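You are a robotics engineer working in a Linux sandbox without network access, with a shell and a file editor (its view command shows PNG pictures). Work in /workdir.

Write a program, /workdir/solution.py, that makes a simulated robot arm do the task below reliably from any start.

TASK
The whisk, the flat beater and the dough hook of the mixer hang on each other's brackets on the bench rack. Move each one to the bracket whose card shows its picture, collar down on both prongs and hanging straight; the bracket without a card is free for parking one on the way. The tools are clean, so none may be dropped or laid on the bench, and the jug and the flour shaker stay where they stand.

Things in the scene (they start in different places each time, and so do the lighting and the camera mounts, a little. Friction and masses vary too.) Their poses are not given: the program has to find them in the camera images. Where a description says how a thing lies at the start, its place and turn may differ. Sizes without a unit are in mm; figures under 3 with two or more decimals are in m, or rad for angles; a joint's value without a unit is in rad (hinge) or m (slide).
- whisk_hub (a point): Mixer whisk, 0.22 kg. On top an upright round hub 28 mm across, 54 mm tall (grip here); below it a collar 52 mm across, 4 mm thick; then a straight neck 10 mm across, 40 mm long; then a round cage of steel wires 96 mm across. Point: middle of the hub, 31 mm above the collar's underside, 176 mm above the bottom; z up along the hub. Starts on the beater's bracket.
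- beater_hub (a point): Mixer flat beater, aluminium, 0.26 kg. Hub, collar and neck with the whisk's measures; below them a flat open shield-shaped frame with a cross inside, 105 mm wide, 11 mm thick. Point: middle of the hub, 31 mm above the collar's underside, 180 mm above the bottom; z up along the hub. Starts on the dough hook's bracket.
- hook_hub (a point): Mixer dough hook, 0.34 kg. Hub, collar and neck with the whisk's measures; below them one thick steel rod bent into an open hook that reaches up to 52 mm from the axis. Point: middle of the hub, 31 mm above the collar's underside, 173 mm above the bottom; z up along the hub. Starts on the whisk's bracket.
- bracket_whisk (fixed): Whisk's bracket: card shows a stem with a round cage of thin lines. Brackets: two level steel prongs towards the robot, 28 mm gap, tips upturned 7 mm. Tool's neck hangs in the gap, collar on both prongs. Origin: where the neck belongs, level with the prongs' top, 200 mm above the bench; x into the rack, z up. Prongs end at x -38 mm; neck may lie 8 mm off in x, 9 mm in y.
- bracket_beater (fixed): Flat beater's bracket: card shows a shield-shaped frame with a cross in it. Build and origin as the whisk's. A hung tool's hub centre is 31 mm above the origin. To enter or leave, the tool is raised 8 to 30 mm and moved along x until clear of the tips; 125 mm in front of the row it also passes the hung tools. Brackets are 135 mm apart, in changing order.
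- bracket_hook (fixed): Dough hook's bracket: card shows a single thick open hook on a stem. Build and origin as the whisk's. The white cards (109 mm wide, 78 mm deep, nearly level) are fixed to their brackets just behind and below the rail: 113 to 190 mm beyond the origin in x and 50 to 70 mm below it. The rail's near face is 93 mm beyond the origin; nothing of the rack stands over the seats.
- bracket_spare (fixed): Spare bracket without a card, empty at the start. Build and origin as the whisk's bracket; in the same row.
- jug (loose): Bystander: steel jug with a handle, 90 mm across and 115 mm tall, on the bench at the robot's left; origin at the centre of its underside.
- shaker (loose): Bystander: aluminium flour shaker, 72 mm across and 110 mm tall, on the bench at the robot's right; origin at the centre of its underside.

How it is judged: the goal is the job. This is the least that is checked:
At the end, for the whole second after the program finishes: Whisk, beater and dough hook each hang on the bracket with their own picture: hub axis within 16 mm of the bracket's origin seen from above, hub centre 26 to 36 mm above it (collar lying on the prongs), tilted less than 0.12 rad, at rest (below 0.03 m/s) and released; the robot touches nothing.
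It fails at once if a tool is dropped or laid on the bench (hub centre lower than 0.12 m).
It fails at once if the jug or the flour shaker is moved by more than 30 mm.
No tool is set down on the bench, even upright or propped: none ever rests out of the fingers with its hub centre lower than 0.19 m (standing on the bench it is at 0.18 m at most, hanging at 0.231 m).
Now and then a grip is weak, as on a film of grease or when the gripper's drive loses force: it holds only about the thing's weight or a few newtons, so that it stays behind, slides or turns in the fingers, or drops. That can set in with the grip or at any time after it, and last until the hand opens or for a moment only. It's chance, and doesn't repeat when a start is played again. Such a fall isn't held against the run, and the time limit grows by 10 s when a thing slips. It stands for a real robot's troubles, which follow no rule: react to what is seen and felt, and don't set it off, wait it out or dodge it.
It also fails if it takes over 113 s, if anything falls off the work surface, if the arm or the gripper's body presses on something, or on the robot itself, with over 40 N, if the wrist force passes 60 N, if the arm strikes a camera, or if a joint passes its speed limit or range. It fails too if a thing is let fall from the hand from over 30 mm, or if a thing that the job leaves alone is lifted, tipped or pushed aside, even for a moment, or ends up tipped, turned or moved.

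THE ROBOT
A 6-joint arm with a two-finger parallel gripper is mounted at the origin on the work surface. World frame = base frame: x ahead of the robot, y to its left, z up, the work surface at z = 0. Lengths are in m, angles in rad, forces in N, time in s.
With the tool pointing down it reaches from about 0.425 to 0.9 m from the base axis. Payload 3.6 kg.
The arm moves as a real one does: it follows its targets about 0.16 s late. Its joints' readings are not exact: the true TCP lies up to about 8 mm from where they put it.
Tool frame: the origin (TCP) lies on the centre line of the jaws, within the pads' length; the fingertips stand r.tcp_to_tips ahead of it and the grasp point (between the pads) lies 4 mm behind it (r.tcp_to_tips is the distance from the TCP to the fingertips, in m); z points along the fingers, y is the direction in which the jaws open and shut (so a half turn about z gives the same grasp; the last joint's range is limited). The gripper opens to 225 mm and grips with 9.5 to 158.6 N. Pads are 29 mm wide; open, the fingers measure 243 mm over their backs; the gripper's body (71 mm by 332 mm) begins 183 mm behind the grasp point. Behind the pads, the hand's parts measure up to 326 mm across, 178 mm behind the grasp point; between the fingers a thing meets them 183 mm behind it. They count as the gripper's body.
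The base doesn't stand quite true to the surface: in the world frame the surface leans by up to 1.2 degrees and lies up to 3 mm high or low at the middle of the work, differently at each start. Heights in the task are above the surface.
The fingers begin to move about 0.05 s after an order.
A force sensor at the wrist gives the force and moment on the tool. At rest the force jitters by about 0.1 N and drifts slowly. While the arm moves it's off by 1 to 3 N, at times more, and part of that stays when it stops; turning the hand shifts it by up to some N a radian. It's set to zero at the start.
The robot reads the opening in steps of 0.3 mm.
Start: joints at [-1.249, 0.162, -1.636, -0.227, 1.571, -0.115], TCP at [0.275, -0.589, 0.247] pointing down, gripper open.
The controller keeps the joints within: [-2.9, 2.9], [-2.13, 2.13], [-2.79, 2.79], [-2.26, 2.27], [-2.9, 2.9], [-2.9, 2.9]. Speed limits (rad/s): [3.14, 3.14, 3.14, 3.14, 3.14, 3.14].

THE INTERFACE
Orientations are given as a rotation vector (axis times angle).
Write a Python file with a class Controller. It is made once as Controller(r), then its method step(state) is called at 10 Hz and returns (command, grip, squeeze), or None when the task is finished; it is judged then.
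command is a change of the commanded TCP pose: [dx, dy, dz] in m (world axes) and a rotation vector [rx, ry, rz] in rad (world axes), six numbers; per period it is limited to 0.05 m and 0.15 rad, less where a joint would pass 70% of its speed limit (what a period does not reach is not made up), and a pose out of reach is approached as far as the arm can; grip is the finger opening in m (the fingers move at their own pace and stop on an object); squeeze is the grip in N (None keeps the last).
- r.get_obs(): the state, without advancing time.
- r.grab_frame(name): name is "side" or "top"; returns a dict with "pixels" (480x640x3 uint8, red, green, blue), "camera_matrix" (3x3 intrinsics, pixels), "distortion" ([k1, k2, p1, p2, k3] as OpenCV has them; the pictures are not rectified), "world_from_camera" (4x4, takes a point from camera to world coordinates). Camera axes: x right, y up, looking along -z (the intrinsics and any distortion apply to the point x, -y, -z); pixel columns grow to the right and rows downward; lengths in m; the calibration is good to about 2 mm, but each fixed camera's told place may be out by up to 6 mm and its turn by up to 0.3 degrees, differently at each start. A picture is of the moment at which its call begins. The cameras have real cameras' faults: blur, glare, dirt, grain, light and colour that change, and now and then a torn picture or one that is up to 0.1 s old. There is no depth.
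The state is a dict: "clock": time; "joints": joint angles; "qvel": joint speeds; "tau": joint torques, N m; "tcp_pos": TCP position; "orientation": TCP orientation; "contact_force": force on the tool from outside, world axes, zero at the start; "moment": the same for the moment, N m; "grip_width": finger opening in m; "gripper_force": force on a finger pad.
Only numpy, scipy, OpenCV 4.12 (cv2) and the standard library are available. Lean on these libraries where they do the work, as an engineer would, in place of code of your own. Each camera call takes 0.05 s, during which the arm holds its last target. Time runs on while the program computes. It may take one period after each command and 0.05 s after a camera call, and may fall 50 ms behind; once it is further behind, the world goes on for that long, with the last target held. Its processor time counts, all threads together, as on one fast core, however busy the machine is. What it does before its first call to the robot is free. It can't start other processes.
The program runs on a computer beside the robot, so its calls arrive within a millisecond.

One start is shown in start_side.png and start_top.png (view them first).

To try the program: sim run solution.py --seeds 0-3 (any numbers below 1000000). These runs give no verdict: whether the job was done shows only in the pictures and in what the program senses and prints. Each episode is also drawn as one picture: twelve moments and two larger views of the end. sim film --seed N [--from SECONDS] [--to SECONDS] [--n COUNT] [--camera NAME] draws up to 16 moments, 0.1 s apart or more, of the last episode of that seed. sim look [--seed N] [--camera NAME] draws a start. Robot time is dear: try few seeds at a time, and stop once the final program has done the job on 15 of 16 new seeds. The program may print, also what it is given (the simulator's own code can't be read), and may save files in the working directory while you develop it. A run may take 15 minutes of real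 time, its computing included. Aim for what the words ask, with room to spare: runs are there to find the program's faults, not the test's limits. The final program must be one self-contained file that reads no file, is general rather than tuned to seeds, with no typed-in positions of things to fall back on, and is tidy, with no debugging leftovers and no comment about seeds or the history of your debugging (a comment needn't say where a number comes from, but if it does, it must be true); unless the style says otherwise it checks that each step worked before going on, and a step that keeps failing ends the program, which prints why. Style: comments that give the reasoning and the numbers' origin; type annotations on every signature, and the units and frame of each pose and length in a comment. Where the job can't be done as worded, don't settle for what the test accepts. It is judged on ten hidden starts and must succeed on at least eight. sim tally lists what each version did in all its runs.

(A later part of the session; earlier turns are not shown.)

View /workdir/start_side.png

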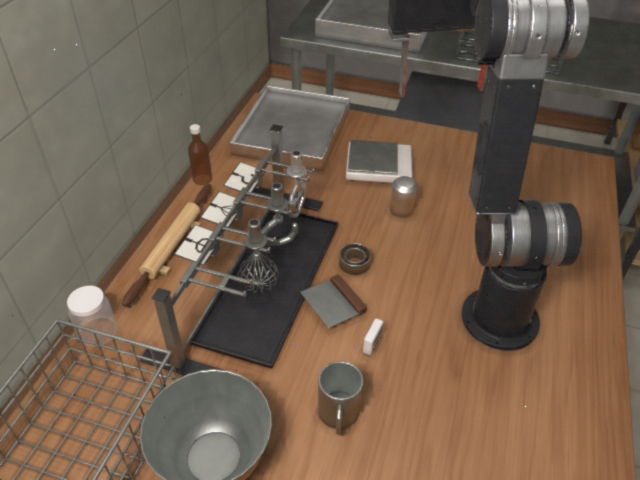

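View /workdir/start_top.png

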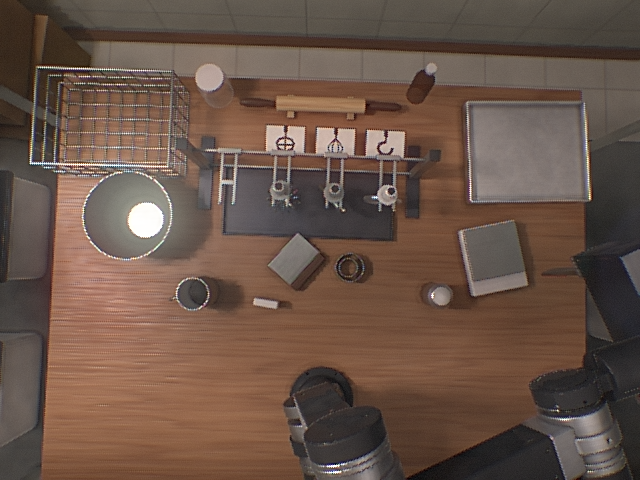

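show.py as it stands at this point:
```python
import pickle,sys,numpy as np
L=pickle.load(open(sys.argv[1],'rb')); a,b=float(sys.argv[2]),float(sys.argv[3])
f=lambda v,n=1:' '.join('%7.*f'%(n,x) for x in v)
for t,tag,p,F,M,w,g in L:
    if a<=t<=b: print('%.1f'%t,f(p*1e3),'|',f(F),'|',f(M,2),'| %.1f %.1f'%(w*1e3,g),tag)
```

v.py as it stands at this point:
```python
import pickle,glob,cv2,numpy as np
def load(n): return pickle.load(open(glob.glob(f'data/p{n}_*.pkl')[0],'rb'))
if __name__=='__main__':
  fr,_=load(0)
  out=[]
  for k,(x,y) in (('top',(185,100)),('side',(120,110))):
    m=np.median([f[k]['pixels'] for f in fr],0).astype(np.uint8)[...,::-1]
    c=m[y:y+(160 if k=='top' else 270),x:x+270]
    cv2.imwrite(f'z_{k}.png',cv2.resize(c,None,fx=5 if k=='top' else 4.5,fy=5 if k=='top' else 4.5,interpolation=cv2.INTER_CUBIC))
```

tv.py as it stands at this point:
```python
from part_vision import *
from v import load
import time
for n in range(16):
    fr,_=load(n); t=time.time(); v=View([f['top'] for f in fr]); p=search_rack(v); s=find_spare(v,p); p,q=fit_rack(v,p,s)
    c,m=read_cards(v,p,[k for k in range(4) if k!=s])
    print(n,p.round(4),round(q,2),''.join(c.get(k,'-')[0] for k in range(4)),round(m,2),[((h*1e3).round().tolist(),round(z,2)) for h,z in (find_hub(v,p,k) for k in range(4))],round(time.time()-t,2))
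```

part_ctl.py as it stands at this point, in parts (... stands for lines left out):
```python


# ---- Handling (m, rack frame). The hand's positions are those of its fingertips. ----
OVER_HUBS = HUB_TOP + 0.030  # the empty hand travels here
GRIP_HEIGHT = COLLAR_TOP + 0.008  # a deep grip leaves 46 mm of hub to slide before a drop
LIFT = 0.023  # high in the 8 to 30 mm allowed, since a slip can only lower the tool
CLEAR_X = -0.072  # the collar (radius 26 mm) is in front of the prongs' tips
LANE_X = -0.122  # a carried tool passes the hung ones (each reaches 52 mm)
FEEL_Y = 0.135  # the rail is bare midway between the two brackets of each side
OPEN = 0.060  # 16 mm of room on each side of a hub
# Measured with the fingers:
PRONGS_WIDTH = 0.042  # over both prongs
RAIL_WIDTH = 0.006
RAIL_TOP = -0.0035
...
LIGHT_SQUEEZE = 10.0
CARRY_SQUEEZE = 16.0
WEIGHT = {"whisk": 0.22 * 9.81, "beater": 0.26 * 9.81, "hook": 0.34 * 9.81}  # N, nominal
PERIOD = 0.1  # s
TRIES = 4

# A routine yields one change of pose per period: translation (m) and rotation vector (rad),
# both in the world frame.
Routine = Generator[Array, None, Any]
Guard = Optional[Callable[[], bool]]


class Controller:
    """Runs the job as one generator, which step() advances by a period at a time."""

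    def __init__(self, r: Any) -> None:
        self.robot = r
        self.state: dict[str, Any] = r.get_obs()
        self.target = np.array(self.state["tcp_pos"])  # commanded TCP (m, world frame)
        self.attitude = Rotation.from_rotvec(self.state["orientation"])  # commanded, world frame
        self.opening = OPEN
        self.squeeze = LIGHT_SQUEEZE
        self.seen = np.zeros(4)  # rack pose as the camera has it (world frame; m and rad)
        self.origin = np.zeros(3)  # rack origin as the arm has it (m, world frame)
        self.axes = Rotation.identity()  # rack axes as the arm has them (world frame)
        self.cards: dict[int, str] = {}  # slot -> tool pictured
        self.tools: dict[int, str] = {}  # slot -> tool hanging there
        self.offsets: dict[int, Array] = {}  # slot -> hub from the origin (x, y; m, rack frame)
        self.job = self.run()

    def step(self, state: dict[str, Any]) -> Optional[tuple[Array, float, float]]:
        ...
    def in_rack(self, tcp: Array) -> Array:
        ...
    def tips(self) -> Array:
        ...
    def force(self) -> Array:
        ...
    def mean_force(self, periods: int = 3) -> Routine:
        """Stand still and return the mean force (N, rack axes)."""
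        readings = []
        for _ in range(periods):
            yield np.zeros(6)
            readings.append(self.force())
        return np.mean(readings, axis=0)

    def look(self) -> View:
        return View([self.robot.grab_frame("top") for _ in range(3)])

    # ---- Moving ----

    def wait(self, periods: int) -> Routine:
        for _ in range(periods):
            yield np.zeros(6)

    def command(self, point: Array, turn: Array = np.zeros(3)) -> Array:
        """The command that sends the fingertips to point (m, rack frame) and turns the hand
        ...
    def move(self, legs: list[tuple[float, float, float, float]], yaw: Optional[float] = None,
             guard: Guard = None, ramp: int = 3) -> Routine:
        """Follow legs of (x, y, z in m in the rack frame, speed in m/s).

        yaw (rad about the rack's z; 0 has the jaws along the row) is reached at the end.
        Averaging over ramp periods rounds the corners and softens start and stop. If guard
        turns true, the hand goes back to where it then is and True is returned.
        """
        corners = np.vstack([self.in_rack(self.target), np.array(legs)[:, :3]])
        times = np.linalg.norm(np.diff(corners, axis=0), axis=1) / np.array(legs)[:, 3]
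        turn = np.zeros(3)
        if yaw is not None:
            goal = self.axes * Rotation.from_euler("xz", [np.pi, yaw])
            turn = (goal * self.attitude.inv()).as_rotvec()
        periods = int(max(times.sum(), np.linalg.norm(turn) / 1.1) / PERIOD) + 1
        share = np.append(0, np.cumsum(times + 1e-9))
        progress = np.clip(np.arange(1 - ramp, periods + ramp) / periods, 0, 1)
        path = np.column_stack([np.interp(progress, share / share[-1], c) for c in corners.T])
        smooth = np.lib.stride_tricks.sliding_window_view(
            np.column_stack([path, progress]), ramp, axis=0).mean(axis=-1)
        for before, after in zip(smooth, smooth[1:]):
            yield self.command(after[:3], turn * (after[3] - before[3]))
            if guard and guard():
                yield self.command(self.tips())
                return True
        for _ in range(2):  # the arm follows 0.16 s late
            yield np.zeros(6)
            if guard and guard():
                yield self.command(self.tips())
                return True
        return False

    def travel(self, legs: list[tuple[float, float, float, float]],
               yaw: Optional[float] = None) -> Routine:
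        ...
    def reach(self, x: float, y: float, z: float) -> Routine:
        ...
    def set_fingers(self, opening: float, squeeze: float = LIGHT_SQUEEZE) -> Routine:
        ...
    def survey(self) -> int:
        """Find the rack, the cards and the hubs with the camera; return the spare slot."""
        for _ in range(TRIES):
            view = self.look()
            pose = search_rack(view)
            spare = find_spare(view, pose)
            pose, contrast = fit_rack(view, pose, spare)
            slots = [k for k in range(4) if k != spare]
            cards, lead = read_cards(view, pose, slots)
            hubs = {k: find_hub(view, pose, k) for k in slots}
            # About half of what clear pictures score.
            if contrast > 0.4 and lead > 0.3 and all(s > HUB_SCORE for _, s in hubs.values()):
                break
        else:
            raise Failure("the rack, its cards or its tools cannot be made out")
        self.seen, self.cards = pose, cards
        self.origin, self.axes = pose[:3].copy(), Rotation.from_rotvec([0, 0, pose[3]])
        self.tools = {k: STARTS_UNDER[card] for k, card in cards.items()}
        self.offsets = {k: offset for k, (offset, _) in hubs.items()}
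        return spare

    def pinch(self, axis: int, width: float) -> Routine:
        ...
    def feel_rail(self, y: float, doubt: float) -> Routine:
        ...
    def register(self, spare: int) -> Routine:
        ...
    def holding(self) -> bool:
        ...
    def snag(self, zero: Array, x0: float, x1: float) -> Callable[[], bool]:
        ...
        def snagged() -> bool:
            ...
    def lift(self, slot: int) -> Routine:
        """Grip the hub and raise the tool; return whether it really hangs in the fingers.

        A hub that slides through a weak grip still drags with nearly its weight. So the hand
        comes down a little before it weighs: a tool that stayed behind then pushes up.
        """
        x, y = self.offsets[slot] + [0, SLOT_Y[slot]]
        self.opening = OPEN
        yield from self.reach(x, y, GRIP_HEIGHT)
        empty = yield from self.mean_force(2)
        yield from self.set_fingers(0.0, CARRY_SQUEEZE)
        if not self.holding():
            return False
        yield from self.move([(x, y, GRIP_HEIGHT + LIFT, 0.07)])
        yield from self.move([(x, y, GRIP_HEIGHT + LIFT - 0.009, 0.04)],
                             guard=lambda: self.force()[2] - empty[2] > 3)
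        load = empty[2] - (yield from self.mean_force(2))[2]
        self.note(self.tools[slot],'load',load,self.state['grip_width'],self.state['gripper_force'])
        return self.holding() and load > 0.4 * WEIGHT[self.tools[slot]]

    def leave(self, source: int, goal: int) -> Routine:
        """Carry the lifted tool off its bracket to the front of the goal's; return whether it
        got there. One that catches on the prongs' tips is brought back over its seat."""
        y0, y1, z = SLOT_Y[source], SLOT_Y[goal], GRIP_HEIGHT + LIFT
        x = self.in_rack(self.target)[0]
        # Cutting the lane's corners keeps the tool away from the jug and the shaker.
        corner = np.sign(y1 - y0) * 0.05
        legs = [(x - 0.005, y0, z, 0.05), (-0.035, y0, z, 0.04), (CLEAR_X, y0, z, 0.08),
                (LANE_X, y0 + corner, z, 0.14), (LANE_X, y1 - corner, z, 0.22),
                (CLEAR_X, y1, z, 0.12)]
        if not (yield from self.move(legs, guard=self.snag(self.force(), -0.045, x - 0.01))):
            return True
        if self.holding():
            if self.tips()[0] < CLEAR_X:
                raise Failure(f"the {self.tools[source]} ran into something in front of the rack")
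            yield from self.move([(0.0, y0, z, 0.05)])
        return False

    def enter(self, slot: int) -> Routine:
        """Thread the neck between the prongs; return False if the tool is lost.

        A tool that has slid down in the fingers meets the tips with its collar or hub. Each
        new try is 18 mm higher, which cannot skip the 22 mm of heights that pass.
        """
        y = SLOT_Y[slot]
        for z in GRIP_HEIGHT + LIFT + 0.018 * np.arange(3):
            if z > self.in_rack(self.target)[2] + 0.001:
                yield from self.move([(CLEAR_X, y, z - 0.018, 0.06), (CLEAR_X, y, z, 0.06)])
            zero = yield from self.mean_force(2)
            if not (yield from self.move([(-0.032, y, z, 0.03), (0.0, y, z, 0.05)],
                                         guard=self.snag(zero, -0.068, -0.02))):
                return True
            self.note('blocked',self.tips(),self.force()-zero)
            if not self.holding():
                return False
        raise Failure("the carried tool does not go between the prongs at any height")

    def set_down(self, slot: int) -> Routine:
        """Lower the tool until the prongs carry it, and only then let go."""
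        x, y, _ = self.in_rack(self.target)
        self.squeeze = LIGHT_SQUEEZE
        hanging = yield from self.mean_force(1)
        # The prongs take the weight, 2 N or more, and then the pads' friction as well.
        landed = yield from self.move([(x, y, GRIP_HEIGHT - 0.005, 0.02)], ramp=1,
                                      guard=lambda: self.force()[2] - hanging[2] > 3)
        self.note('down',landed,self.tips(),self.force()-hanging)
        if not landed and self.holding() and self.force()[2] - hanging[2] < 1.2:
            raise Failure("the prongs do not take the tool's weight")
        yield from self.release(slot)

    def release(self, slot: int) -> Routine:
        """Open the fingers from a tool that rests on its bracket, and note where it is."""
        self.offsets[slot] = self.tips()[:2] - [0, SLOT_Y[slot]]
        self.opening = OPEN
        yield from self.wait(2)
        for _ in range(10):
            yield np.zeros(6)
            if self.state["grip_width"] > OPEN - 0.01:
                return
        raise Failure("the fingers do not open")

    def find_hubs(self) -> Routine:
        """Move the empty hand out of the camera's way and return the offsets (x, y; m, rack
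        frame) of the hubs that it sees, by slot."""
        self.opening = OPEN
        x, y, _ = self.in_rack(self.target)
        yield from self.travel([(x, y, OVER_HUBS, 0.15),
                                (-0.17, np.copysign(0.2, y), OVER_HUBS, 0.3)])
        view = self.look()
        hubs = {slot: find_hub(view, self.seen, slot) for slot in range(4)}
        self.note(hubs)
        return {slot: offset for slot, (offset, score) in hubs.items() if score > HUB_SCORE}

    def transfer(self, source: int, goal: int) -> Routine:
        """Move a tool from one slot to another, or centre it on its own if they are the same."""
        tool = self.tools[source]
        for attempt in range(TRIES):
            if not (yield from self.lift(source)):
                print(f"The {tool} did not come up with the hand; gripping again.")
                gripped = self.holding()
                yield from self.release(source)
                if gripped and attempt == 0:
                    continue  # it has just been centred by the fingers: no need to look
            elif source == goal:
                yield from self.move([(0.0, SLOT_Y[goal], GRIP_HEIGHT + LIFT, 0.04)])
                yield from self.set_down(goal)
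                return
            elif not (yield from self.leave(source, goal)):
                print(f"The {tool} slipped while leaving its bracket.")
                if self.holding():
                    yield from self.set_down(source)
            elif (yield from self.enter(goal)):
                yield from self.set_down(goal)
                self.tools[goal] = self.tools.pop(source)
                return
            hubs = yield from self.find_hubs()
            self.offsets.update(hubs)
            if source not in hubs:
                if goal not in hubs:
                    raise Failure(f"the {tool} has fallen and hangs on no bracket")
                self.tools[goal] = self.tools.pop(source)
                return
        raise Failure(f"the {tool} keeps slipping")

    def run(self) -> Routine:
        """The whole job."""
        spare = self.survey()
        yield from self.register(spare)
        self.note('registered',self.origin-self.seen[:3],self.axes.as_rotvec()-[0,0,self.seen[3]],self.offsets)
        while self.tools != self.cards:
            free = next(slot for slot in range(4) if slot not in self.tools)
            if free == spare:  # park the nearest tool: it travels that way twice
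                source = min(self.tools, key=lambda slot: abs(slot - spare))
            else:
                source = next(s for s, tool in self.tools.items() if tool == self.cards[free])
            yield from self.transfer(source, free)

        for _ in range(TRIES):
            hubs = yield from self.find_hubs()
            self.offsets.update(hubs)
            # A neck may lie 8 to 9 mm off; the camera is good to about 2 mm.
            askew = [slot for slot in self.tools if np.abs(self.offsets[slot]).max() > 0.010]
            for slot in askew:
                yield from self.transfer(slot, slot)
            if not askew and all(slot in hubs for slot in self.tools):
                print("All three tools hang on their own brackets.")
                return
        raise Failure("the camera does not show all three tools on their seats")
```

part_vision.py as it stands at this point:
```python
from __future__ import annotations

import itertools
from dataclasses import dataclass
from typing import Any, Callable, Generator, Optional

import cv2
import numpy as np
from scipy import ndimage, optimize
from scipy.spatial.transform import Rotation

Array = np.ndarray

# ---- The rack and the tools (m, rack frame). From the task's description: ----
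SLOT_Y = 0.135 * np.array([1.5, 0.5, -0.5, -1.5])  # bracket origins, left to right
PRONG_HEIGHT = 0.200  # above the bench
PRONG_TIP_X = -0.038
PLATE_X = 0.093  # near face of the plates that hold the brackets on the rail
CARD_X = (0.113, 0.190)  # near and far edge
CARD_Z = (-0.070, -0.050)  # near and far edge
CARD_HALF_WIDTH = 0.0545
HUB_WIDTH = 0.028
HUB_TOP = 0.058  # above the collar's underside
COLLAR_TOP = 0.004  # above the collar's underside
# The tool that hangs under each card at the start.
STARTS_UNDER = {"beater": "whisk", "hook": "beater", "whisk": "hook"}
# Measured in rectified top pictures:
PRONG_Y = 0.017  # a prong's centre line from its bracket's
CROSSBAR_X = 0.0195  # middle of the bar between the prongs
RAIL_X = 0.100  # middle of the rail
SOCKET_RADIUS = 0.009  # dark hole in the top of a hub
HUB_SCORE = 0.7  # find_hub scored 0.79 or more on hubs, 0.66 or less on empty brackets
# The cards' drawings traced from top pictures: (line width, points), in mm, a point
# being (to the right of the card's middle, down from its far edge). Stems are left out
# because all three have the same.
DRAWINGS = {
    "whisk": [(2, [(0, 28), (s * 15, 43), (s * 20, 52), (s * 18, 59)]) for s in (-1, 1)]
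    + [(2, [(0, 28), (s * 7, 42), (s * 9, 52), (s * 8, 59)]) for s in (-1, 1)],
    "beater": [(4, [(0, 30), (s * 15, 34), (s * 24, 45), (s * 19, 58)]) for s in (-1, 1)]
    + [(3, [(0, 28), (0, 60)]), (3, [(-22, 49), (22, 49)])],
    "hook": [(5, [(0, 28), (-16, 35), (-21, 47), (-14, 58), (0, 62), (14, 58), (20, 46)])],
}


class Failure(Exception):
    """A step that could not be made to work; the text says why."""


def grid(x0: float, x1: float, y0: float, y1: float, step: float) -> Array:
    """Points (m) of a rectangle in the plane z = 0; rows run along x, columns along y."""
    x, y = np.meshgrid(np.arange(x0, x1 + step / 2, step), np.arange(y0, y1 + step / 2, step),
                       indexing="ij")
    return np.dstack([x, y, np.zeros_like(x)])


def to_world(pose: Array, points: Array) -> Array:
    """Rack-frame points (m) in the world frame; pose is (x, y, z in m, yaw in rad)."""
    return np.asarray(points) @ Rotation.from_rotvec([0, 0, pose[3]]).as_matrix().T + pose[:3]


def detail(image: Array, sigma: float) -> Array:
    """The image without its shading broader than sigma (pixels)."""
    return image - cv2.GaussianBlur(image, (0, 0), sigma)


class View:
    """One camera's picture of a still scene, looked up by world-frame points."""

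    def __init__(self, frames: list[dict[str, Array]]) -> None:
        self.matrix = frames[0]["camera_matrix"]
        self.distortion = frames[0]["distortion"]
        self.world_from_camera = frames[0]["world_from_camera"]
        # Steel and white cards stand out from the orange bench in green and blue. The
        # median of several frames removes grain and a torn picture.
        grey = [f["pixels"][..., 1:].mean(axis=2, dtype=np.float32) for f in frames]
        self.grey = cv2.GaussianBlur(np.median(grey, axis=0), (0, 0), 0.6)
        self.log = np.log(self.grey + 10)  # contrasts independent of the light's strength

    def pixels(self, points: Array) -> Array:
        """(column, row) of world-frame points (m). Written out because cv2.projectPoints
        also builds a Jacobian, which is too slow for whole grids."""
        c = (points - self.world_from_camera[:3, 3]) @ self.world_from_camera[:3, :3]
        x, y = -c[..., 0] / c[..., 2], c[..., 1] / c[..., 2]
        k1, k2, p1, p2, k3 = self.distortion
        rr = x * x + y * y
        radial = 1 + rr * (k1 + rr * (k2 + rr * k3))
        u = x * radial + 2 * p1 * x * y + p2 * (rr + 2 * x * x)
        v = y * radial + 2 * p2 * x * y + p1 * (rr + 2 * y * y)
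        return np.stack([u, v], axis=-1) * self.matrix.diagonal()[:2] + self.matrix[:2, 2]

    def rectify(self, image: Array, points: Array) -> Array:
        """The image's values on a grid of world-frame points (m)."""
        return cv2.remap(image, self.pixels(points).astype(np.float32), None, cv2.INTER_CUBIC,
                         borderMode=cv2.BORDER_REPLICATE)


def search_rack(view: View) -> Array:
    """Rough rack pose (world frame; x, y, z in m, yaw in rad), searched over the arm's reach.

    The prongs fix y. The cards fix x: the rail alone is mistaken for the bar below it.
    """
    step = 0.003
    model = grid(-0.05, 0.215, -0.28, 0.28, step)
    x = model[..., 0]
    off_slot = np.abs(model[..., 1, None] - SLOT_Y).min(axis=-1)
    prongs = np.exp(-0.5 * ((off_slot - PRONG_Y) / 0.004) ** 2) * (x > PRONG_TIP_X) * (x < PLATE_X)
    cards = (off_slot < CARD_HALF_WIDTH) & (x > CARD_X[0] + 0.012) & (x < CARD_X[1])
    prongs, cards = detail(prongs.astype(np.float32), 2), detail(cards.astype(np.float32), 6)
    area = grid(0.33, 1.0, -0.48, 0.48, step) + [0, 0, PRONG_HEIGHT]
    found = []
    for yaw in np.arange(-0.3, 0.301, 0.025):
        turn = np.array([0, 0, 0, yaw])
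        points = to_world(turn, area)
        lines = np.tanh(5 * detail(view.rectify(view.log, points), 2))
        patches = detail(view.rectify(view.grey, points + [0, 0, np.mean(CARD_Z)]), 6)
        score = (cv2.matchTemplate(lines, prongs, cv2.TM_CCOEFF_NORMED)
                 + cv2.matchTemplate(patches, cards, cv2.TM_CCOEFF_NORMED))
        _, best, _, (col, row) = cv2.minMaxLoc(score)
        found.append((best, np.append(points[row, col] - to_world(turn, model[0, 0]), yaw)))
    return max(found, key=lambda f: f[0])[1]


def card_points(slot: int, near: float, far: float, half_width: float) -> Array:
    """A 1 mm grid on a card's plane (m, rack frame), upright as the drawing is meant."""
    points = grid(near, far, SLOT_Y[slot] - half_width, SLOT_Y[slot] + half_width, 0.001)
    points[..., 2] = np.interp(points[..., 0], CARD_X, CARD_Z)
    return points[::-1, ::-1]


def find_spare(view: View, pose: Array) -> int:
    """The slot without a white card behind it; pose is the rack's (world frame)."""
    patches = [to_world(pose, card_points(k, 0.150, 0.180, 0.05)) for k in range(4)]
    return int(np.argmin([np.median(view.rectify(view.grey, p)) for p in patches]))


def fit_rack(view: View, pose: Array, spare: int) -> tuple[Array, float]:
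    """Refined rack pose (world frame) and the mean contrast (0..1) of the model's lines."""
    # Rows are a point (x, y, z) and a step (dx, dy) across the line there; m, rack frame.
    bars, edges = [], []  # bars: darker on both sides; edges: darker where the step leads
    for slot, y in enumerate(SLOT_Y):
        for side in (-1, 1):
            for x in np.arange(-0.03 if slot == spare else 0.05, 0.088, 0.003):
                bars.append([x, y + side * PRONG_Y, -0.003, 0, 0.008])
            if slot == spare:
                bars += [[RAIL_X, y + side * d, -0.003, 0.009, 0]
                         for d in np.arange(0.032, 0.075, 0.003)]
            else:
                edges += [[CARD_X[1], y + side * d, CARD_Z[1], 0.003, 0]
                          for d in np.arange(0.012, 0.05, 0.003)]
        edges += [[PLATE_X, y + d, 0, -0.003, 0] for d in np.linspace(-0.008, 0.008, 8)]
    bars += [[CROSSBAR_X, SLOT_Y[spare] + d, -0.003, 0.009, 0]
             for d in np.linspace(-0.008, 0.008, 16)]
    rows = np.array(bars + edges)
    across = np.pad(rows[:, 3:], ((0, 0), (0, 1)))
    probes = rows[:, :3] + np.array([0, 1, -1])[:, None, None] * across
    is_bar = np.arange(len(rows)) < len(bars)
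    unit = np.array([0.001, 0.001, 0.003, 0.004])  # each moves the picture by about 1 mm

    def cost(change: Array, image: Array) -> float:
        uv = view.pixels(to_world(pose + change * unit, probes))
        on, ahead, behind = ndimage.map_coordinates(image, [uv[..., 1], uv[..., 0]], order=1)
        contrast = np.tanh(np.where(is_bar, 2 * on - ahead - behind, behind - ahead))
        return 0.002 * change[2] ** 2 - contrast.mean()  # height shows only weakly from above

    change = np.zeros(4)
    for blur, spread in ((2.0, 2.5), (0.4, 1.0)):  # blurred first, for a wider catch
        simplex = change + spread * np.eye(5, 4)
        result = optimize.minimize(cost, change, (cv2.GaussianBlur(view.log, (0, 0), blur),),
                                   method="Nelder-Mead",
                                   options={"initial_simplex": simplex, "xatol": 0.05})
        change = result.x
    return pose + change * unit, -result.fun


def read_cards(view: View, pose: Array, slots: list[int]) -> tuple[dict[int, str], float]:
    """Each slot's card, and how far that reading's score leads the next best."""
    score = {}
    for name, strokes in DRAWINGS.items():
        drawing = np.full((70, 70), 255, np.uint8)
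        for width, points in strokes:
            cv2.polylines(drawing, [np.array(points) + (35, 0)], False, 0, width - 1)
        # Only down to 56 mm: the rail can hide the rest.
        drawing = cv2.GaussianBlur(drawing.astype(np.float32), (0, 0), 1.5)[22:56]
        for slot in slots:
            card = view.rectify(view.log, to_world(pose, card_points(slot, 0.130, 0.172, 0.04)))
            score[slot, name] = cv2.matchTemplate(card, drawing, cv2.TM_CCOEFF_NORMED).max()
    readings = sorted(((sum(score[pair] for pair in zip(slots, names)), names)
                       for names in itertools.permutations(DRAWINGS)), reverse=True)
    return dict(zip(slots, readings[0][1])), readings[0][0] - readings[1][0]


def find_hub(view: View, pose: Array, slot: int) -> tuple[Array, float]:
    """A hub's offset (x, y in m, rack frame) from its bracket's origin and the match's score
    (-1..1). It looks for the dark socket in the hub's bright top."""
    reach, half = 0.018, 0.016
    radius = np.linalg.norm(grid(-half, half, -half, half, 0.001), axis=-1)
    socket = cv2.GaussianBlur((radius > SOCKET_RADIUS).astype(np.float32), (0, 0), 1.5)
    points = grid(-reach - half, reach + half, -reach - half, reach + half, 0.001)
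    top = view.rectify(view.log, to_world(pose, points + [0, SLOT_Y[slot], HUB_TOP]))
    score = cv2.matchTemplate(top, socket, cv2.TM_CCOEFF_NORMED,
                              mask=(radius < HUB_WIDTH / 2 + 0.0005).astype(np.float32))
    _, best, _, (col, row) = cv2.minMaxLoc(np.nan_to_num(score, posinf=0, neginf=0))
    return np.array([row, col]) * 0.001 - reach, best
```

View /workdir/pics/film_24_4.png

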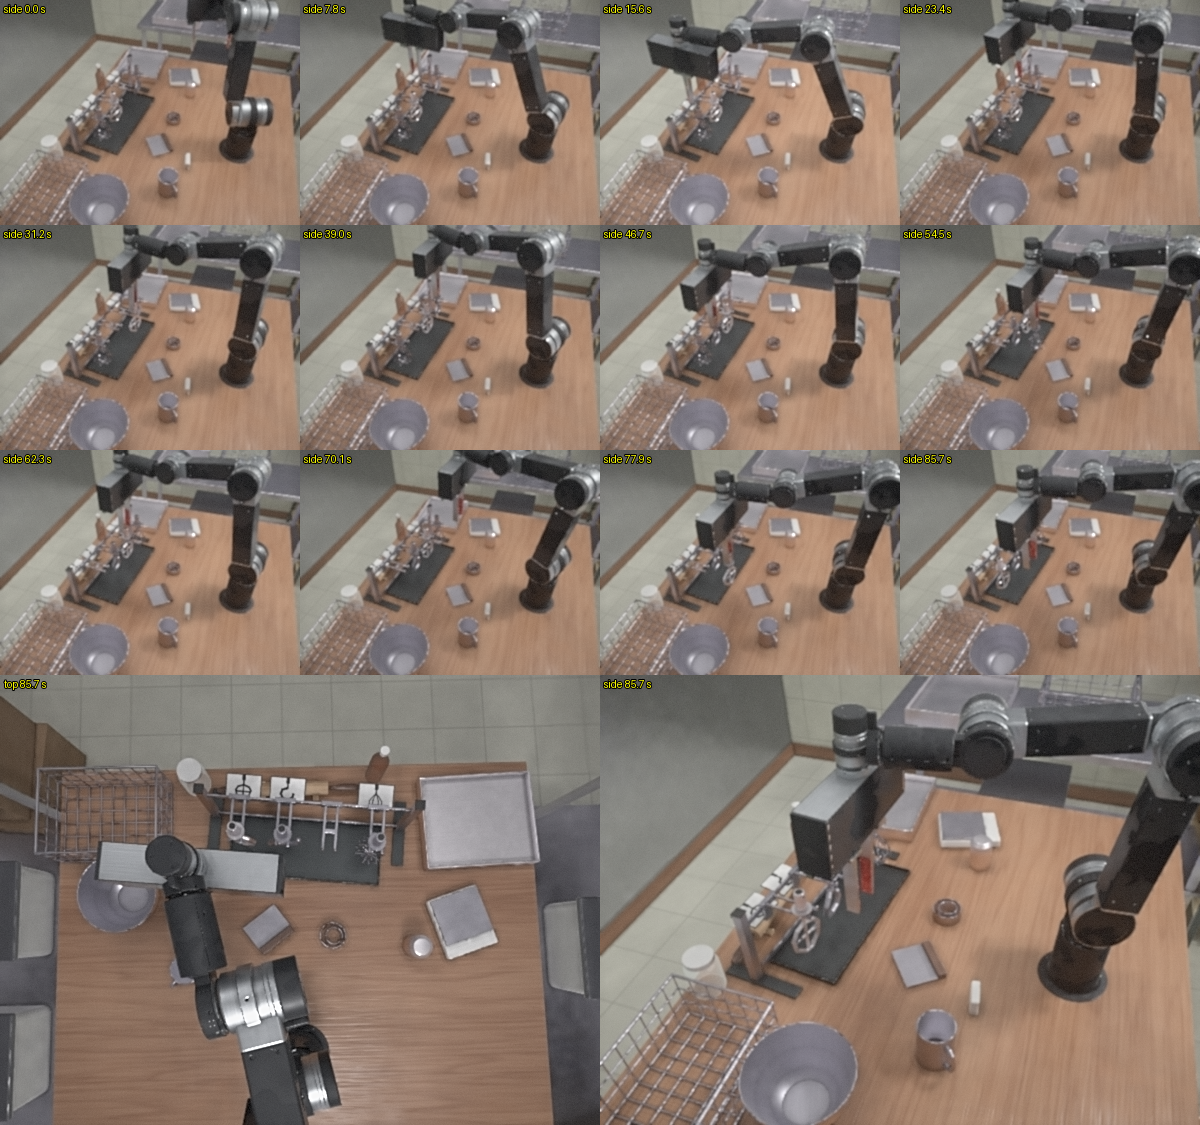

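```bash
cd /workdir; python3 - <<'E'
s=open('part_ctl.py').read()
def rep(a,b):
    global s
    assert s.count(a)==1,a
    s=s.replace(a,b)
rep('''LIFT = 0.023  # high in the 8 to 30 mm allowed, since a slip can only lower the tool
''','''# A tool is raised high in the 8 to 30 mm allowed, since a slip can only lower it; less so on
# the way out, where the arm bobs up by 4 mm as it starts.
LEAVE_HEIGHT = GRIP_HEIGHT + 0.023
ENTER_HEIGHT = GRIP_HEIGHT + 0.026
''')
rep('''TRIES = 4
''','''TIME_LIMIT = 113.0  # s
TRIES = 4
''')
rep('''Guard = Optional[Callable[[], bool]]
''','''Guard = Callable[[], bool]


def contact(push: Callable[[], float], light: float, hard: float) -> Guard:
    """A guard for push (N) passing hard once, or light twice running. A weak grip passes on
    no more force than a joint's reversal jolts the sensor by, but a jolt lasts one period."""
    readings = [0.0]

    def touched() -> bool:
        readings.append(push())
        return readings[-1] > hard or min(readings[-2:]) > light
    return touched
''')
rep("guard: Guard = None","guard: Optional[Guard] = None")
rep('''        self.job = self.run()''','''        self.empty = np.zeros(3)  # force read just before the last grip (N, rack axes)
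        self.job = self.run()''')
a=s.index("    def snag("); b=s.index("    def lift(")
s=s[:a]+'''    def snag(self, zero: Array, x0: float, x1: float) -> Guard:
        """A guard for a carried tool that is lost or meets something sideways; zero is the
        force (N) with the tool hanging free. It is at its finest with the hand between x0
        and x1 (m, rack frame), which must be a straight stretch at a steady speed."""
        def sideways() -> float:
            return np.linalg.norm((self.force() - zero)[:2])

        touched = contact(lambda: sideways() if x0 < self.tips()[0] < x1 else 0.0, 1.3, 4.0)
        return lambda: touched() or sideways() > 7.0 or not self.holding()

    def hangs_in_hand(self, tool: str, force: Array) -> bool:
        """Whether the hand, feeling force (N, rack axes), carries the tool."""
        return self.holding() and self.empty[2] - force[2] > 0.4 * WEIGHT[tool]

'''+s[b:]
a=s.index("        empty = yield from self.mean_force(2)"); b=s.index("    def leave(")
s=s[:a]+'''        self.empty = yield from self.mean_force(2)
        yield from self.set_fingers(0.0, CARRY_SQUEEZE)
        if not self.holding():
            return False
        yield from self.move([(x, y, LEAVE_HEIGHT, 0.07)])
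        if (yield from self.move([(x, y, LEAVE_HEIGHT - 0.009, 0.04)],
                                 guard=lambda: self.force()[2] - self.empty[2] > 4.0)):
            return False
        f = yield from self.mean_force(2)
        self.note(self.tools[slot],'load',self.empty[2]-f[2])
        return self.hangs_in_hand(self.tools[slot], f)

'''+s[b:]
rep("SLOT_Y[goal], GRIP_HEIGHT + LIFT\n","SLOT_Y[goal], LEAVE_HEIGHT\n")
rep("(CLEAR_X, y1, z, 0.12)]","(CLEAR_X, y1, ENTER_HEIGHT, 0.12)]")
rep("for z in GRIP_HEIGHT + LIFT + 0.018","for z in ENTER_HEIGHT + 0.018")
rep("SLOT_Y[goal], GRIP_HEIGHT + LIFT, 0.04","SLOT_Y[goal], LEAVE_HEIGHT, 0.04")
a=s.index("    def set_down("); b=s.index("    def release(")
s=s[:a]+'''    def set_down(self, tool: str, slot: int) -> Routine:
        """Lower the tool until the prongs carry it, and only then let go."""
        x, y, _ = self.in_rack(self.target)
        self.squeeze = LIGHT_SQUEEZE
        hanging = yield from self.mean_force(1)
        # The prongs take the weight, about 2 N or more, and then the pads' friction as well.
        landed = yield from self.move([(x, y, GRIP_HEIGHT - 0.005, 0.02)], ramp=1,
                                      guard=contact(lambda: (self.force() - hanging)[2], 1.6, 6.0))
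        self.note('down',landed,self.tips(),self.force()-hanging)
        if not landed and self.hangs_in_hand(tool, (yield from self.mean_force(2))):
            raise Failure(f"the prongs do not take the {tool}'s weight")
        yield from self.release(slot)

'''+s[b:]
s=s.replace("self.set_down(goal)","self.set_down(tool, goal)").replace("self.set_down(source)","self.set_down(tool, source)")
rep("slipped while leaving its bracket.","caught or slipped on the way out.")
rep('''            for slot in askew:
''','''            for slot in askew:
                if self.state["clock"] > TIME_LIMIT - 15:  # hanging it again takes about 12 s
                    raise Failure(f"no time is left to centre the {self.tools[slot]}")
''')
open('part_ctl.py','w').write(s)
E
cat > fake.py <<'E'

_B2=Controller
class Controller(_B2):
    n=0
    def shift(s,d): s.origin=s.origin+s.axes.apply([0,0,d])
    def lift(s,slot):
        s.n+=1; s.d={1:.026,2:.019,4:.037}.get(s.n,0); s.shift(s.d)
        ok=yield from _B2.lift(s,slot)
        if s.n==2:
            s.shift(-s.d); s.d=0; x,y,_=s.tips(); yield from s.move([(x,y,LEAVE_HEIGHT,.03)]); yield from s.wait(3)
        return ok
    def enter(s,slot):
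        if s.d: s.shift(-s.d); yield from s.move([(CLEAR_X,SLOT_Y[slot],ENTER_HEIGHT,.06)]); yield from s.wait(2)
        ok=yield from _B2.enter(s,slot)
        if s.n==5: yield from s.move([(-.013,SLOT_Y[slot],ENTER_HEIGHT,.06)])
        return ok
E
cat part_head.py part_vision.py part_ctl.py wrap.py > dev.py; cat dev.py fake.py | sed 's/^TIME_LIMIT = 113.0/TIME_LIMIT = 200.0/' > devf.py; sim run devf.py --seeds 7-8
```

```text
seed 7: ran (99.75 s, 0.15 s of it while the program computed)
  peaks (forces smoothed over 0.04 s; joint_speed as a share of its limit): {'wrist_N': 28.32, 'joint_speed': 0.33}
  printed:
    6.4 pinch 0 0.0065780000000000005 [-20.3638   3.423   20.609 ] 0.09969902817125745
    11.0 touch 0.09969902817125745 -0.135 -0.004141094162715651
    14.2 pinch 0 0.011726 [-20.1645  -3.8963  19.2972] 0.09713031392333617
    17.2 touch 0.09713031392333617 0.135 0.0009454488236712907
    21.8 pinch 1 0.043472000000000004 [ 8.7591 19.9513 -5.8642] 0.07435494962571053
    22.1 registered [-0.0014  0.0058  0.0017] [ 0.0165 -0.0006  0.0106] {0: array([-0.004,  0.   ]), 2: array([ 0.   , -0.002]), 3: array([ 0.   , -0.001])}
    27.0 whisk load 1.8495875756729014
    32.2 blocked [-0.0535  0.0675  0.038 ] [-1.4947  1.0262  0.9693]
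    37.0 down True [0.0009 0.0672 0.0392] [-1.4814 -0.014   5.7743]
    41.7 beater load 2.6116972691438587
    The beater caught or slipped on the way out.
    45.1 down True [ 0.0038 -0.0689  0.0313] [ 2.018  -0.8859 11.8723]
    47.2 {0: (array([-0.006, -0.015]), 0.5958977937698364), 1: (array([ 0.   , -0.002]), 0.9248929619789124), 2: (array([ 0.005, -0.004]), 0.9461566805839539), 3: (array([ 0.   , -0.001]), 0.8479934930801392)}
    51.6 beater load -1.5591177843202213
    The beater did not come up with the hand; gripping again.
    53.8 {0: (array([-0.006, -0.015]), 0.5980393886566162), 1: (array([ 0.   , -0.002]), 0.9246674180030823), 2: (array([ 0.006, -0.006]), 0.9456794261932373), 3: (array([ 0.   , -0.001]), 0.8497253060340881)}
    58.5 beater load 2.5578477712337175
    65.4 blocked [-0.0353  0.2019  0.0383] [ 0.4363 -3.5338 -0.1379]
    70.1 down True [0.0024 0.2028 0.0493] [-2.4283 -0.1619 14.8419]
    75.6 hook load 2.688590678669503
    83.5 down True [-0.012  -0.0683  0.0156] [ 1.8644 -0.3151  4.5255]
    88.3 whisk load 1.9337672697077368
    96.3 down True [ 0.0012 -0.2037  0.0124] [-1.3922  1.1606 12.3839]
    98.3 {0: (array([0.001, 0.   ]), 0.9239892363548279), 1: (array([-0.005, -0.009]), 0.541661262512207), 2: (array([-0.005, -0.002]), 0.8715344667434692), 3: (array([ 0.001, -0.003]), 0.8894051909446716)}
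    All three tools hang on their own brackets.
    /workdir/data/r_520_-38.pkl
seed 8: ran (98.05 s, 0.2 s of it while the program computed)
  peaks (forces smoothed over 0.04 s; joint_speed as a share of its limit): {'wrist_N': 26.94, 'joint_speed': 0.4}
  printed:
    6.8 pinch 0 0.0077220000000000006 [ 20.0195  -5.8523 -12.1835] 0.10220282654747438
    11.6 touch 0.10220282654747438 -0.135 -0.005904844492020715
    14.8 pinch 0 0.013728 [-19.723   -6.1492  16.9429] 0.0960945277748045
    18.4 touch 0.0960945277748045 0.135 -0.0038266605243244753
    22.8 pinch 1 0.054626 [ 10.2385  19.7414 -10.7128] 0.21131941075305882
    23.1 registered [-0.0003  0.0074 -0.0026] [-0.0012 -0.      0.0145] {1: array([-0.001, -0.001]), 2: array([ 0.   , -0.001]), 3: array([0.003, 0.   ])}
    27.9 whisk load 1.7860361065066201
    33.2 blocked [-0.0505  0.2025  0.0382] [-1.0911  0.9546  0.7022]
    38.2 down True [0.0016 0.2024 0.0383] [-1.7563 -0.1816 14.2387]
    43.5 beater load 2.7761843627186042
    The beater caught or slipped on the way out.
    46.5 down True [ 0.0028 -0.0689  0.0323] [-0.1332  0.115   4.5931]
    48.5 {0: (array([0.001, 0.   ]), 0.9405959248542786), 1: (array([-0.004, -0.008]), 0.5241174101829529), 2: (array([ 0.005, -0.003]), 0.9582276940345764), 3: (array([0.003, 0.   ]), 0.9463151097297668)}
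    53.0 beater load 2.9812179814677995
    60.6 down True [0.0016 0.0672 0.0125] [-1.7346  0.038  12.3565]
    66.1 hook load 3.076395897873976
    72.3 blocked [-0.0355 -0.0677  0.0382] [0.0068 3.6631 0.1082]
    75.0 blocked [-0.0444 -0.0678  0.0564] [-0.5167  1.3829  0.2169]
    80.5 down True [ 0.0021 -0.0685  0.0491] [-2.0617  0.8695 20.8785]
    85.5 whisk load 2.008604529337542
    94.7 down True [-0.0119 -0.203   0.0157] [1.5205 0.4795 7.4856]
    96.6 {0: (array([-0.005, -0.006]), 0.5375626087188721), 1: (array([ 0.001, -0.001]), 0.9422472715377808), 2: (array([ 0.001, -0.003]), 0.9670104384422302), 3: (array([-0.003, -0.004]), 0.9366856813430786)}
    All three tools hang on their own brackets.
    /workdir/data/r_547_27.pkl
seed 7 drawn, picture: /workdir/pics/film_26_7.png
seed 8 drawn, picture: /workdir/pics/film_26_8.png
2 run
```

```bash
cd /workdir; python3 show.py data/r_520_-38.pkl 49.6 51.8 | cut -c1-120; python3 - <<'E'
s=open('part_vision.py').read()
a=s.index("def find_spare("); b=s.index("def fit_rack(")
s=s[:a]+s[b:]
s=s.replace('''"""Refined rack pose (world frame) and the mean contrast (0..1) of the model's lines."""''','''"""Refined rack pose (world frame) and the mean contrast (0..1) of the model's lines,
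    supposing that slot spare has neither tool nor card."""''')
a=s.index("def card_points("); b=s.index("def fit_rack(")
cp=s[a:b]; s=s[:a]+s[b:]
s=s.replace("def read_cards(",cp+"def read_cards(")
s=s.replace("from dataclasses import dataclass\n","")
open('part_vision.py','w').write(s)
s=open('part_ctl.py').read()
def rep(a,b):
    global s
    assert s.count(a)==1,a
    s=s.replace(a,b)
a=s.index("            pose = search_rack(view)"); b=s.index("        self.seen, self.cards")
s=s[:a]+'''            rough = search_rack(view)
            fits = [fit_rack(view, rough, slot) for slot in range(4)]
            spare = int(np.argmax([contrast for _, contrast in fits]))
            pose, contrast = fits[spare]
            cards, lead = read_cards(view, pose, [slot for slot in range(4) if slot != spare])
            if contrast > 0.35 and lead > 0.25:  # clear pictures gave over 0.6 and 0.7
                break
        else:
            raise Failure("the rack or its cards cannot be made out")
'''+s[b:]
rep('''        self.tools = {k: STARTS_UNDER[card] for k, card in cards.items()}
        self.offsets = {k: offset for k, (offset, _) in hubs.items()}
''','''        self.tools = {slot: STARTS_UNDER[card] for slot, card in cards.items()}
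        # A hub hidden by glare is still within the pads' width of its bracket's origin.
        self.offsets = {slot: np.zeros(2) for slot in cards} | self.hubs_in(view)
''')
rep('''    # ---- Moving ----
''','''    def hubs_in(self, view: View) -> dict[int, Array]:
        """The offsets (x, y; m, rack frame) of the hubs that show in the view, by slot."""
        hubs = {slot: find_hub(view, self.seen, slot) for slot in range(4)}
        self.note({k:((o*1e3).round().tolist(),round(q,2)) for k,(o,q) in hubs.items()})
        return {slot: offset for slot, (offset, score) in hubs.items() if score > HUB_SCORE}

    # ---- Moving ----
''')
rep('''    def look(self) -> View:
''','''    def look(self) -> View:
        """What the top camera sees now."""
''')
a=s.index("    def find_hubs(")
s=s[:a]+'''    def find_hubs(self) -> Routine:
        """Move the empty hand out of the camera's way, note where the hubs are and return the
        slots that show one."""
        self.opening = OPEN
        x, y, _ = self.in_rack(self.target)
        yield from self.travel([(x, y, OVER_HUBS, 0.15),
                                (-0.17, np.copysign(0.2, y), OVER_HUBS, 0.3)])
        hubs = self.hubs_in(self.look())
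        self.offsets.update(hubs)
        return set(hubs)

    def transfer(self, source: int, goal: int) -> Routine:
        """Move a tool from one slot to another, or centre it on its own if they are the same."""
        tool = self.tools[source]
        for _ in range(TRIES):
            if not (yield from self.lift(source)):
                if self.holding():
                    print(f"The {tool} stayed on its bracket; gripping again.")
                    yield from self.release(source)
                    continue
            elif source == goal:
                yield from self.move([(0.0, SLOT_Y[goal], LEAVE_HEIGHT, 0.04)])
                yield from self.set_down(tool, goal)
                return
            elif not (yield from self.leave(source, goal)):
                if self.holding():
                    print(f"The {tool} caught on its bracket; gripping again.")
                    yield from self.set_down(tool, source)
                    yield from self.find_hubs()  # it may have turned in the fingers
                    continue
            elif (yield from self.enter(goal)):
                yield from self.set_down(tool, goal)
                break
            print(f"The {tool} is not in the fingers; looking for it.")
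            occupied = yield from self.find_hubs()
            if source not in occupied:
                if goal in occupied:
                    break
                raise Failure(f"the {tool} has fallen and hangs on no bracket")
        else:
            raise Failure(f"the {tool} cannot be got off its bracket")
        self.tools[goal] = self.tools.pop(source)

    def well_seated(self, slot: int) -> bool:
        """Whether the hub is where it belongs: 9 mm off at most, and less towards the robot,
        since a collar that rides up the tips tilts the hub's top back over the seat."""
        x, y = self.offsets[slot]
        return -0.0045 < x < 0.0095 and abs(y) < 0.0095

    def run(self) -> Routine:
        """The whole job."""
        spare = self.survey()
        yield from self.register(spare)
        self.note('registered',self.origin-self.seen[:3],self.axes.as_rotvec()-[0,0,self.seen[3]])
        while self.tools != self.cards:
            free = next(slot for slot in range(4) if slot not in self.tools)
            if free == spare:  # park the nearest tool, to keep the way short
                source = min(self.tools, key=lambda slot: abs(slot - spare))
            else:
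                source = next(s for s, tool in self.tools.items() if tool == self.cards[free])
            yield from self.transfer(source, free)

        for _ in range(TRIES):
            occupied = yield from self.find_hubs()
            askew = [slot for slot in self.tools if not self.well_seated(slot)]
            if not askew and occupied >= set(self.tools):
                print("All three tools hang on their own brackets.")
                return
            for slot in askew:
                if self.state["clock"] > TIME_LIMIT - 15:  # hanging it again takes about 12 s
                    raise Failure(f"no time is left to centre the {self.tools[slot]}")
                print(f"The {self.tools[slot]} is off its seat; hanging it again.")
                yield from self.transfer(slot, slot)
        raise Failure("the camera does not show all three tools on their seats")
'''
open('part_ctl.py','w').write(s)
E
cat > tv.py <<'E'
from part_vision import *
from v import load
import time
rng=np.random.default_rng(0)
def go(frs):
    v=View(frs); r=search_rack(v); fits=[fit_rack(v,r,k) for k in range(4)]; q=np.array([f[1] for f in fits]); s=int(q.argmax()); p=fits[s][0]
    c,m=read_cards(v,p,[k for k in range(4) if k!=s]); return p,np.sort(q)[-2:],''.join(c.get(k,'-')[0] for k in range(4)),m,min(find_hub(v,p,k)[1] for k in c)
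for n in range(16):
    fr,_=load(n); frs=[f['top'] for f in fr[:3]]; p,q,c,m,h=go(frs); print(n,c,q.round(2),round(m,2),round(h,2),end=' || ')
    for g,b,sg,no in((1.5,0,.1,3),(.35,0,.1,6),(1,30,1.3,5)):
        p2,q2,c2,m2,h2=go([dict(f,pixels=np.clip(cv2.GaussianBlur(f['pixels'].astype(np.float32),(0,0),sg)*g+b+rng.normal(0,no,(480,640,3)),0,255).astype(np.uint8)) for f in frs])
        print('ok' if c2==c else 'BAD',np.abs((p2-p)[:2]*1e3).max().round(1),q2.round(2),round(m2,2),round(h2,2),end=' | ')
    print()
E
python3 tv.py
python3 - <<'E'
import pickle,glob,numpy as np
for f in glob.glob('/workdir/data/r_*.pkl'):
    L=pickle.load(open(f,'rb')); m=0; z=None
    for i,l in enumerate(L):
        if 'travel/move' in l[1]:
            if 'travel/move' not in L[i-1][1]: z=l[3]
            m=max(m,np.linalg.norm(l[3]-z))
    print(f,round(m,1))
E
```

```text
49.6     5.1   -71.8    12.6 |    -0.1     0.3     0.4 |   -0.06    0.05    0.01 | 45.5 0.0 transfer/lift/lift/set_finge
49.8     5.1   -71.7    12.6 |    -0.1     1.6     1.2 |    0.31    0.03    0.01 | 32.0 0.6 transfer/lift/lift/set_finge
49.9     5.2   -71.6    12.6 |    -0.2    -0.0    -0.9 |   -0.04    0.07   -0.01 | 27.7 16.0 transfer/lift/lift/set_fing
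50.0     5.2   -71.6    12.5 |    -0.3    -0.1    -0.9 |   -0.05    0.08    0.01 | 27.7 16.0 transfer/lift/lift/move 
50.0     5.2   -71.6    12.6 |    -0.5     0.2     0.4 |    0.03    0.13    0.02 | 27.7 16.0 transfer/lift/lift/move 
50.1     5.2   -71.6    12.6 |    -0.4     0.1     0.4 |    0.05    0.14    0.02 | 27.7 16.0 transfer/lift/lift/move 
50.2     3.7   -71.2    12.5 |    -0.8     0.1    -2.3 |   -0.05    0.08    0.01 | 27.7 16.0 transfer/lift/lift/move 
50.4     3.1   -70.9    15.8 |    -0.1     0.4    -3.3 |    0.00    0.06   -0.01 | 27.7 16.0 transfer/lift/lift/move 
50.5     4.1   -71.1    23.0 |    -0.2     0.4    -0.8 |   -0.03    0.03    0.02 | 27.7 16.0 transfer/lift/lift/move 
50.5     4.8   -71.2    29.3 |    -0.0     0.6    -0.6 |   -0.01    0.05    0.01 | 27.7 16.0 transfer/lift/lift/move 
50.6     5.1   -71.3    33.1 |    -0.2     0.3    -0.6 |    0.01    0.07    0.00 | 27.7 16.0 transfer/lift/lift/move 
50.8     5.1   -71.2    34.6 |    -0.7     0.4    -1.3 |   -0.01    0.06   -0.00 | 27.7 16.0 transfer/lift/lift/move 
50.9     5.1   -71.2    35.0 |    -0.4    -0.1    -1.5 |   -0.03    0.05    0.01 | 27.7 16.0 transfer/lift/lift/move 
51.0     5.1   -71.2    35.0 |    -0.6    -0.0    -1.4 |   -0.04    0.07    0.01 | 27.7 16.0 transfer/lift/lift/move 
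51.0     5.2   -71.3    35.1 |    -1.3     0.5    -3.5 |    0.06    0.25    0.01 | 27.7 16.0 transfer/lift/lift/move 
51.1     6.9   -71.8    35.1 |     0.1    -0.4     2.5 |   -0.13   -0.01    0.02 | 27.7 16.0 transfer/lift/lift/move 
51.2     6.7   -71.7    32.9 |    -0.3     0.2     1.5 |   -0.02    0.03   -0.01 | 27.7 16.0 transfer/lift/lift/move 
51.4     6.1   -71.6    31.0 |    -0.1    -0.8     1.2 |   -0.28    0.02    0.01 | 27.7 16.0 transfer/lift/lift/move 
51.5     5.8   -71.6    29.6 |    -0.3    -0.8     1.3 |   -0.34    0.06    0.00 | 27.7 16.0 transfer/lift/lift/mean_for
51.5     5.5   -71.5    28.3 |    -0.5    -0.9     1.8 |   -0.35    0.05    0.00 | 27.7 16.0 transfer/lift/lift/mean_for
51.6     5.3   -71.4    27.5 |    -0.1    -0.8     1.8 |   -0.35    0.04   -0.01 | 27.7 16.0 transfer/release/wait 
51.8     5.2   -71.4    26.9 |    -0.3    -0.6     0.2 |   -0.13    0.08    0.01 | 30.6 0.0 transfer/release/wait 
0 bw-h [0.64 0.74] 0.82 0.89 || ok 0.1 [0.62 0.72] 0.89 0.91 | ok 0.2 [0.59 0.69] 0.81 0.89 | ok 0.1 [0.39 0.47] 0.44 0.79 | 
1 whb- [0.63 0.74] 0.81 0.92 || ok 0.0 [0.58 0.66] 0.92 0.94 | ok 0.0 [0.59 0.71] 0.8 0.92 | ok 0.0 [0.4  0.48] 0.5 0.85 | 
2 hbw- [0.67 0.81] 0.77 0.89 || ok 0.1 [0.67 0.81] 0.76 0.91 | ok 0.0 [0.61 0.75] 0.77 0.89 | ok 0.2 [0.42 0.53] 0.59 0.83 | 
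3 bh-w [0.63 0.74] 0.87 0.88 || ok 0.2 [0.63 0.73] 0.89 0.9 | ok 0.1 [0.58 0.69] 0.88 0.88 | ok 0.6 [0.39 0.47] 0.58 0.77 | 
4 whb- [0.63 0.74] 0.79 0.9 || ok 0.0 [0.57 0.66] 0.8 0.93 | ok 0.0 [0.59 0.69] 0.79 0.89 | ok 0.2 [0.38 0.45] 0.6 0.77 | 
5 b-hw [0.67 0.76] 0.83 0.89 || ok 0.0 [0.56 0.68] 0.79 0.9 | ok 0.1 [0.63 0.72] 0.83 0.88 | ok 0.4 [0.42 0.49] 0.64 0.72 | 
6 hbw- [0.67 0.8 ] 0.77 0.93 || ok 0.1 [0.67 0.8 ] 0.79 0.94 | ok 0.0 [0.62 0.76] 0.74 0.92 | ok 0.3 [0.44 0.54] 0.54 0.87 | 
7 b-hw [0.65 0.76] 0.89 0.85 || BAD 0.8 [0.54 0.57] 0.42 0.55 | ok 0.0 [0.62 0.72] 0.89 0.84 | ok 0.1 [0.45 0.5 ] 0.66 0.67 | 
8 -bwh [0.58 0.69] 0.85 0.89 || ok 0.4 [0.44 0.51] 0.78 0.9 | ok 0.1 [0.54 0.66] 0.84 0.88 | ok 0.2 [0.37 0.45] 0.64 0.75 | 
9 -bhw [0.76 0.86] 0.74 0.94 || ok 0.0 [0.76 0.86] 0.77 0.94 | ok 0.0 [0.72 0.81] 0.71 0.93 | ok 0.0 [0.53 0.6 ] 0.42 0.87 | 
10 w-bh [0.58 0.69] 0.76 0.89 || ok 0.2 [0.56 0.67] 0.86 0.91 | ok 0.1 [0.54 0.64] 0.73 0.88 | ok 0.7 [0.37 0.44] 0.43 0.76 | 
11 h-bw [0.55 0.66] 0.88 0.95 || ok 0.2 [0.36 0.41] 0.88 0.96 | ok 0.0 [0.51 0.61] 0.88 0.95 | ok 0.2 [0.33 0.39] 0.69 0.88 | 
12 wh-b [0.72 0.85] 0.86 0.88 || ok 0.1 [0.7  0.82] 0.86 0.89 | ok 0.2 [0.68 0.81] 0.86 0.86 | ok 0.3 [0.5  0.59] 0.64 0.75 | 
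13 b-wh [0.6  0.72] 0.82 0.91 || ok 0.1 [0.6  0.72] 0.8 0.94 | ok 0.0 [0.56 0.67] 0.81 0.91 | ok 0.2 [0.37 0.46] 0.61 0.85 | 
14 b-hw [0.65 0.75] 0.78 0.79 || ok 0.4 [0.5  0.59] 0.66 0.66 | ok 0.1 [0.63 0.72] 0.77 0.73 | ok 0.4 [0.42 0.49] 0.6 0.77 | 
15 wbh- [0.71 0.78] 0.82 0.9 || ok 0.2 [0.65 0.67] 0.81 0.91 | ok 0.1 [0.68 0.75] 0.8 0.89 | ok 0.2 [0.51 0.55] 0.59 0.82 | 
/workdir/data/r_517_21.pkl 7.4
/workdir/data/r_564_-66.pkl 6.2
/workdir/data/r_577_-11.pkl 6.1
/workdir/data/r_547_27.pkl 5.7
/workdir/data/r_658_-29.pkl 5.7
/workdir/data/r_605_7.pkl 5.0
/workdir/data/r_520_-38.pkl 5.2
/workdir/data/r_608_-44.pkl 4.6
/workdir/data/r_609_14.pkl 5.8
```

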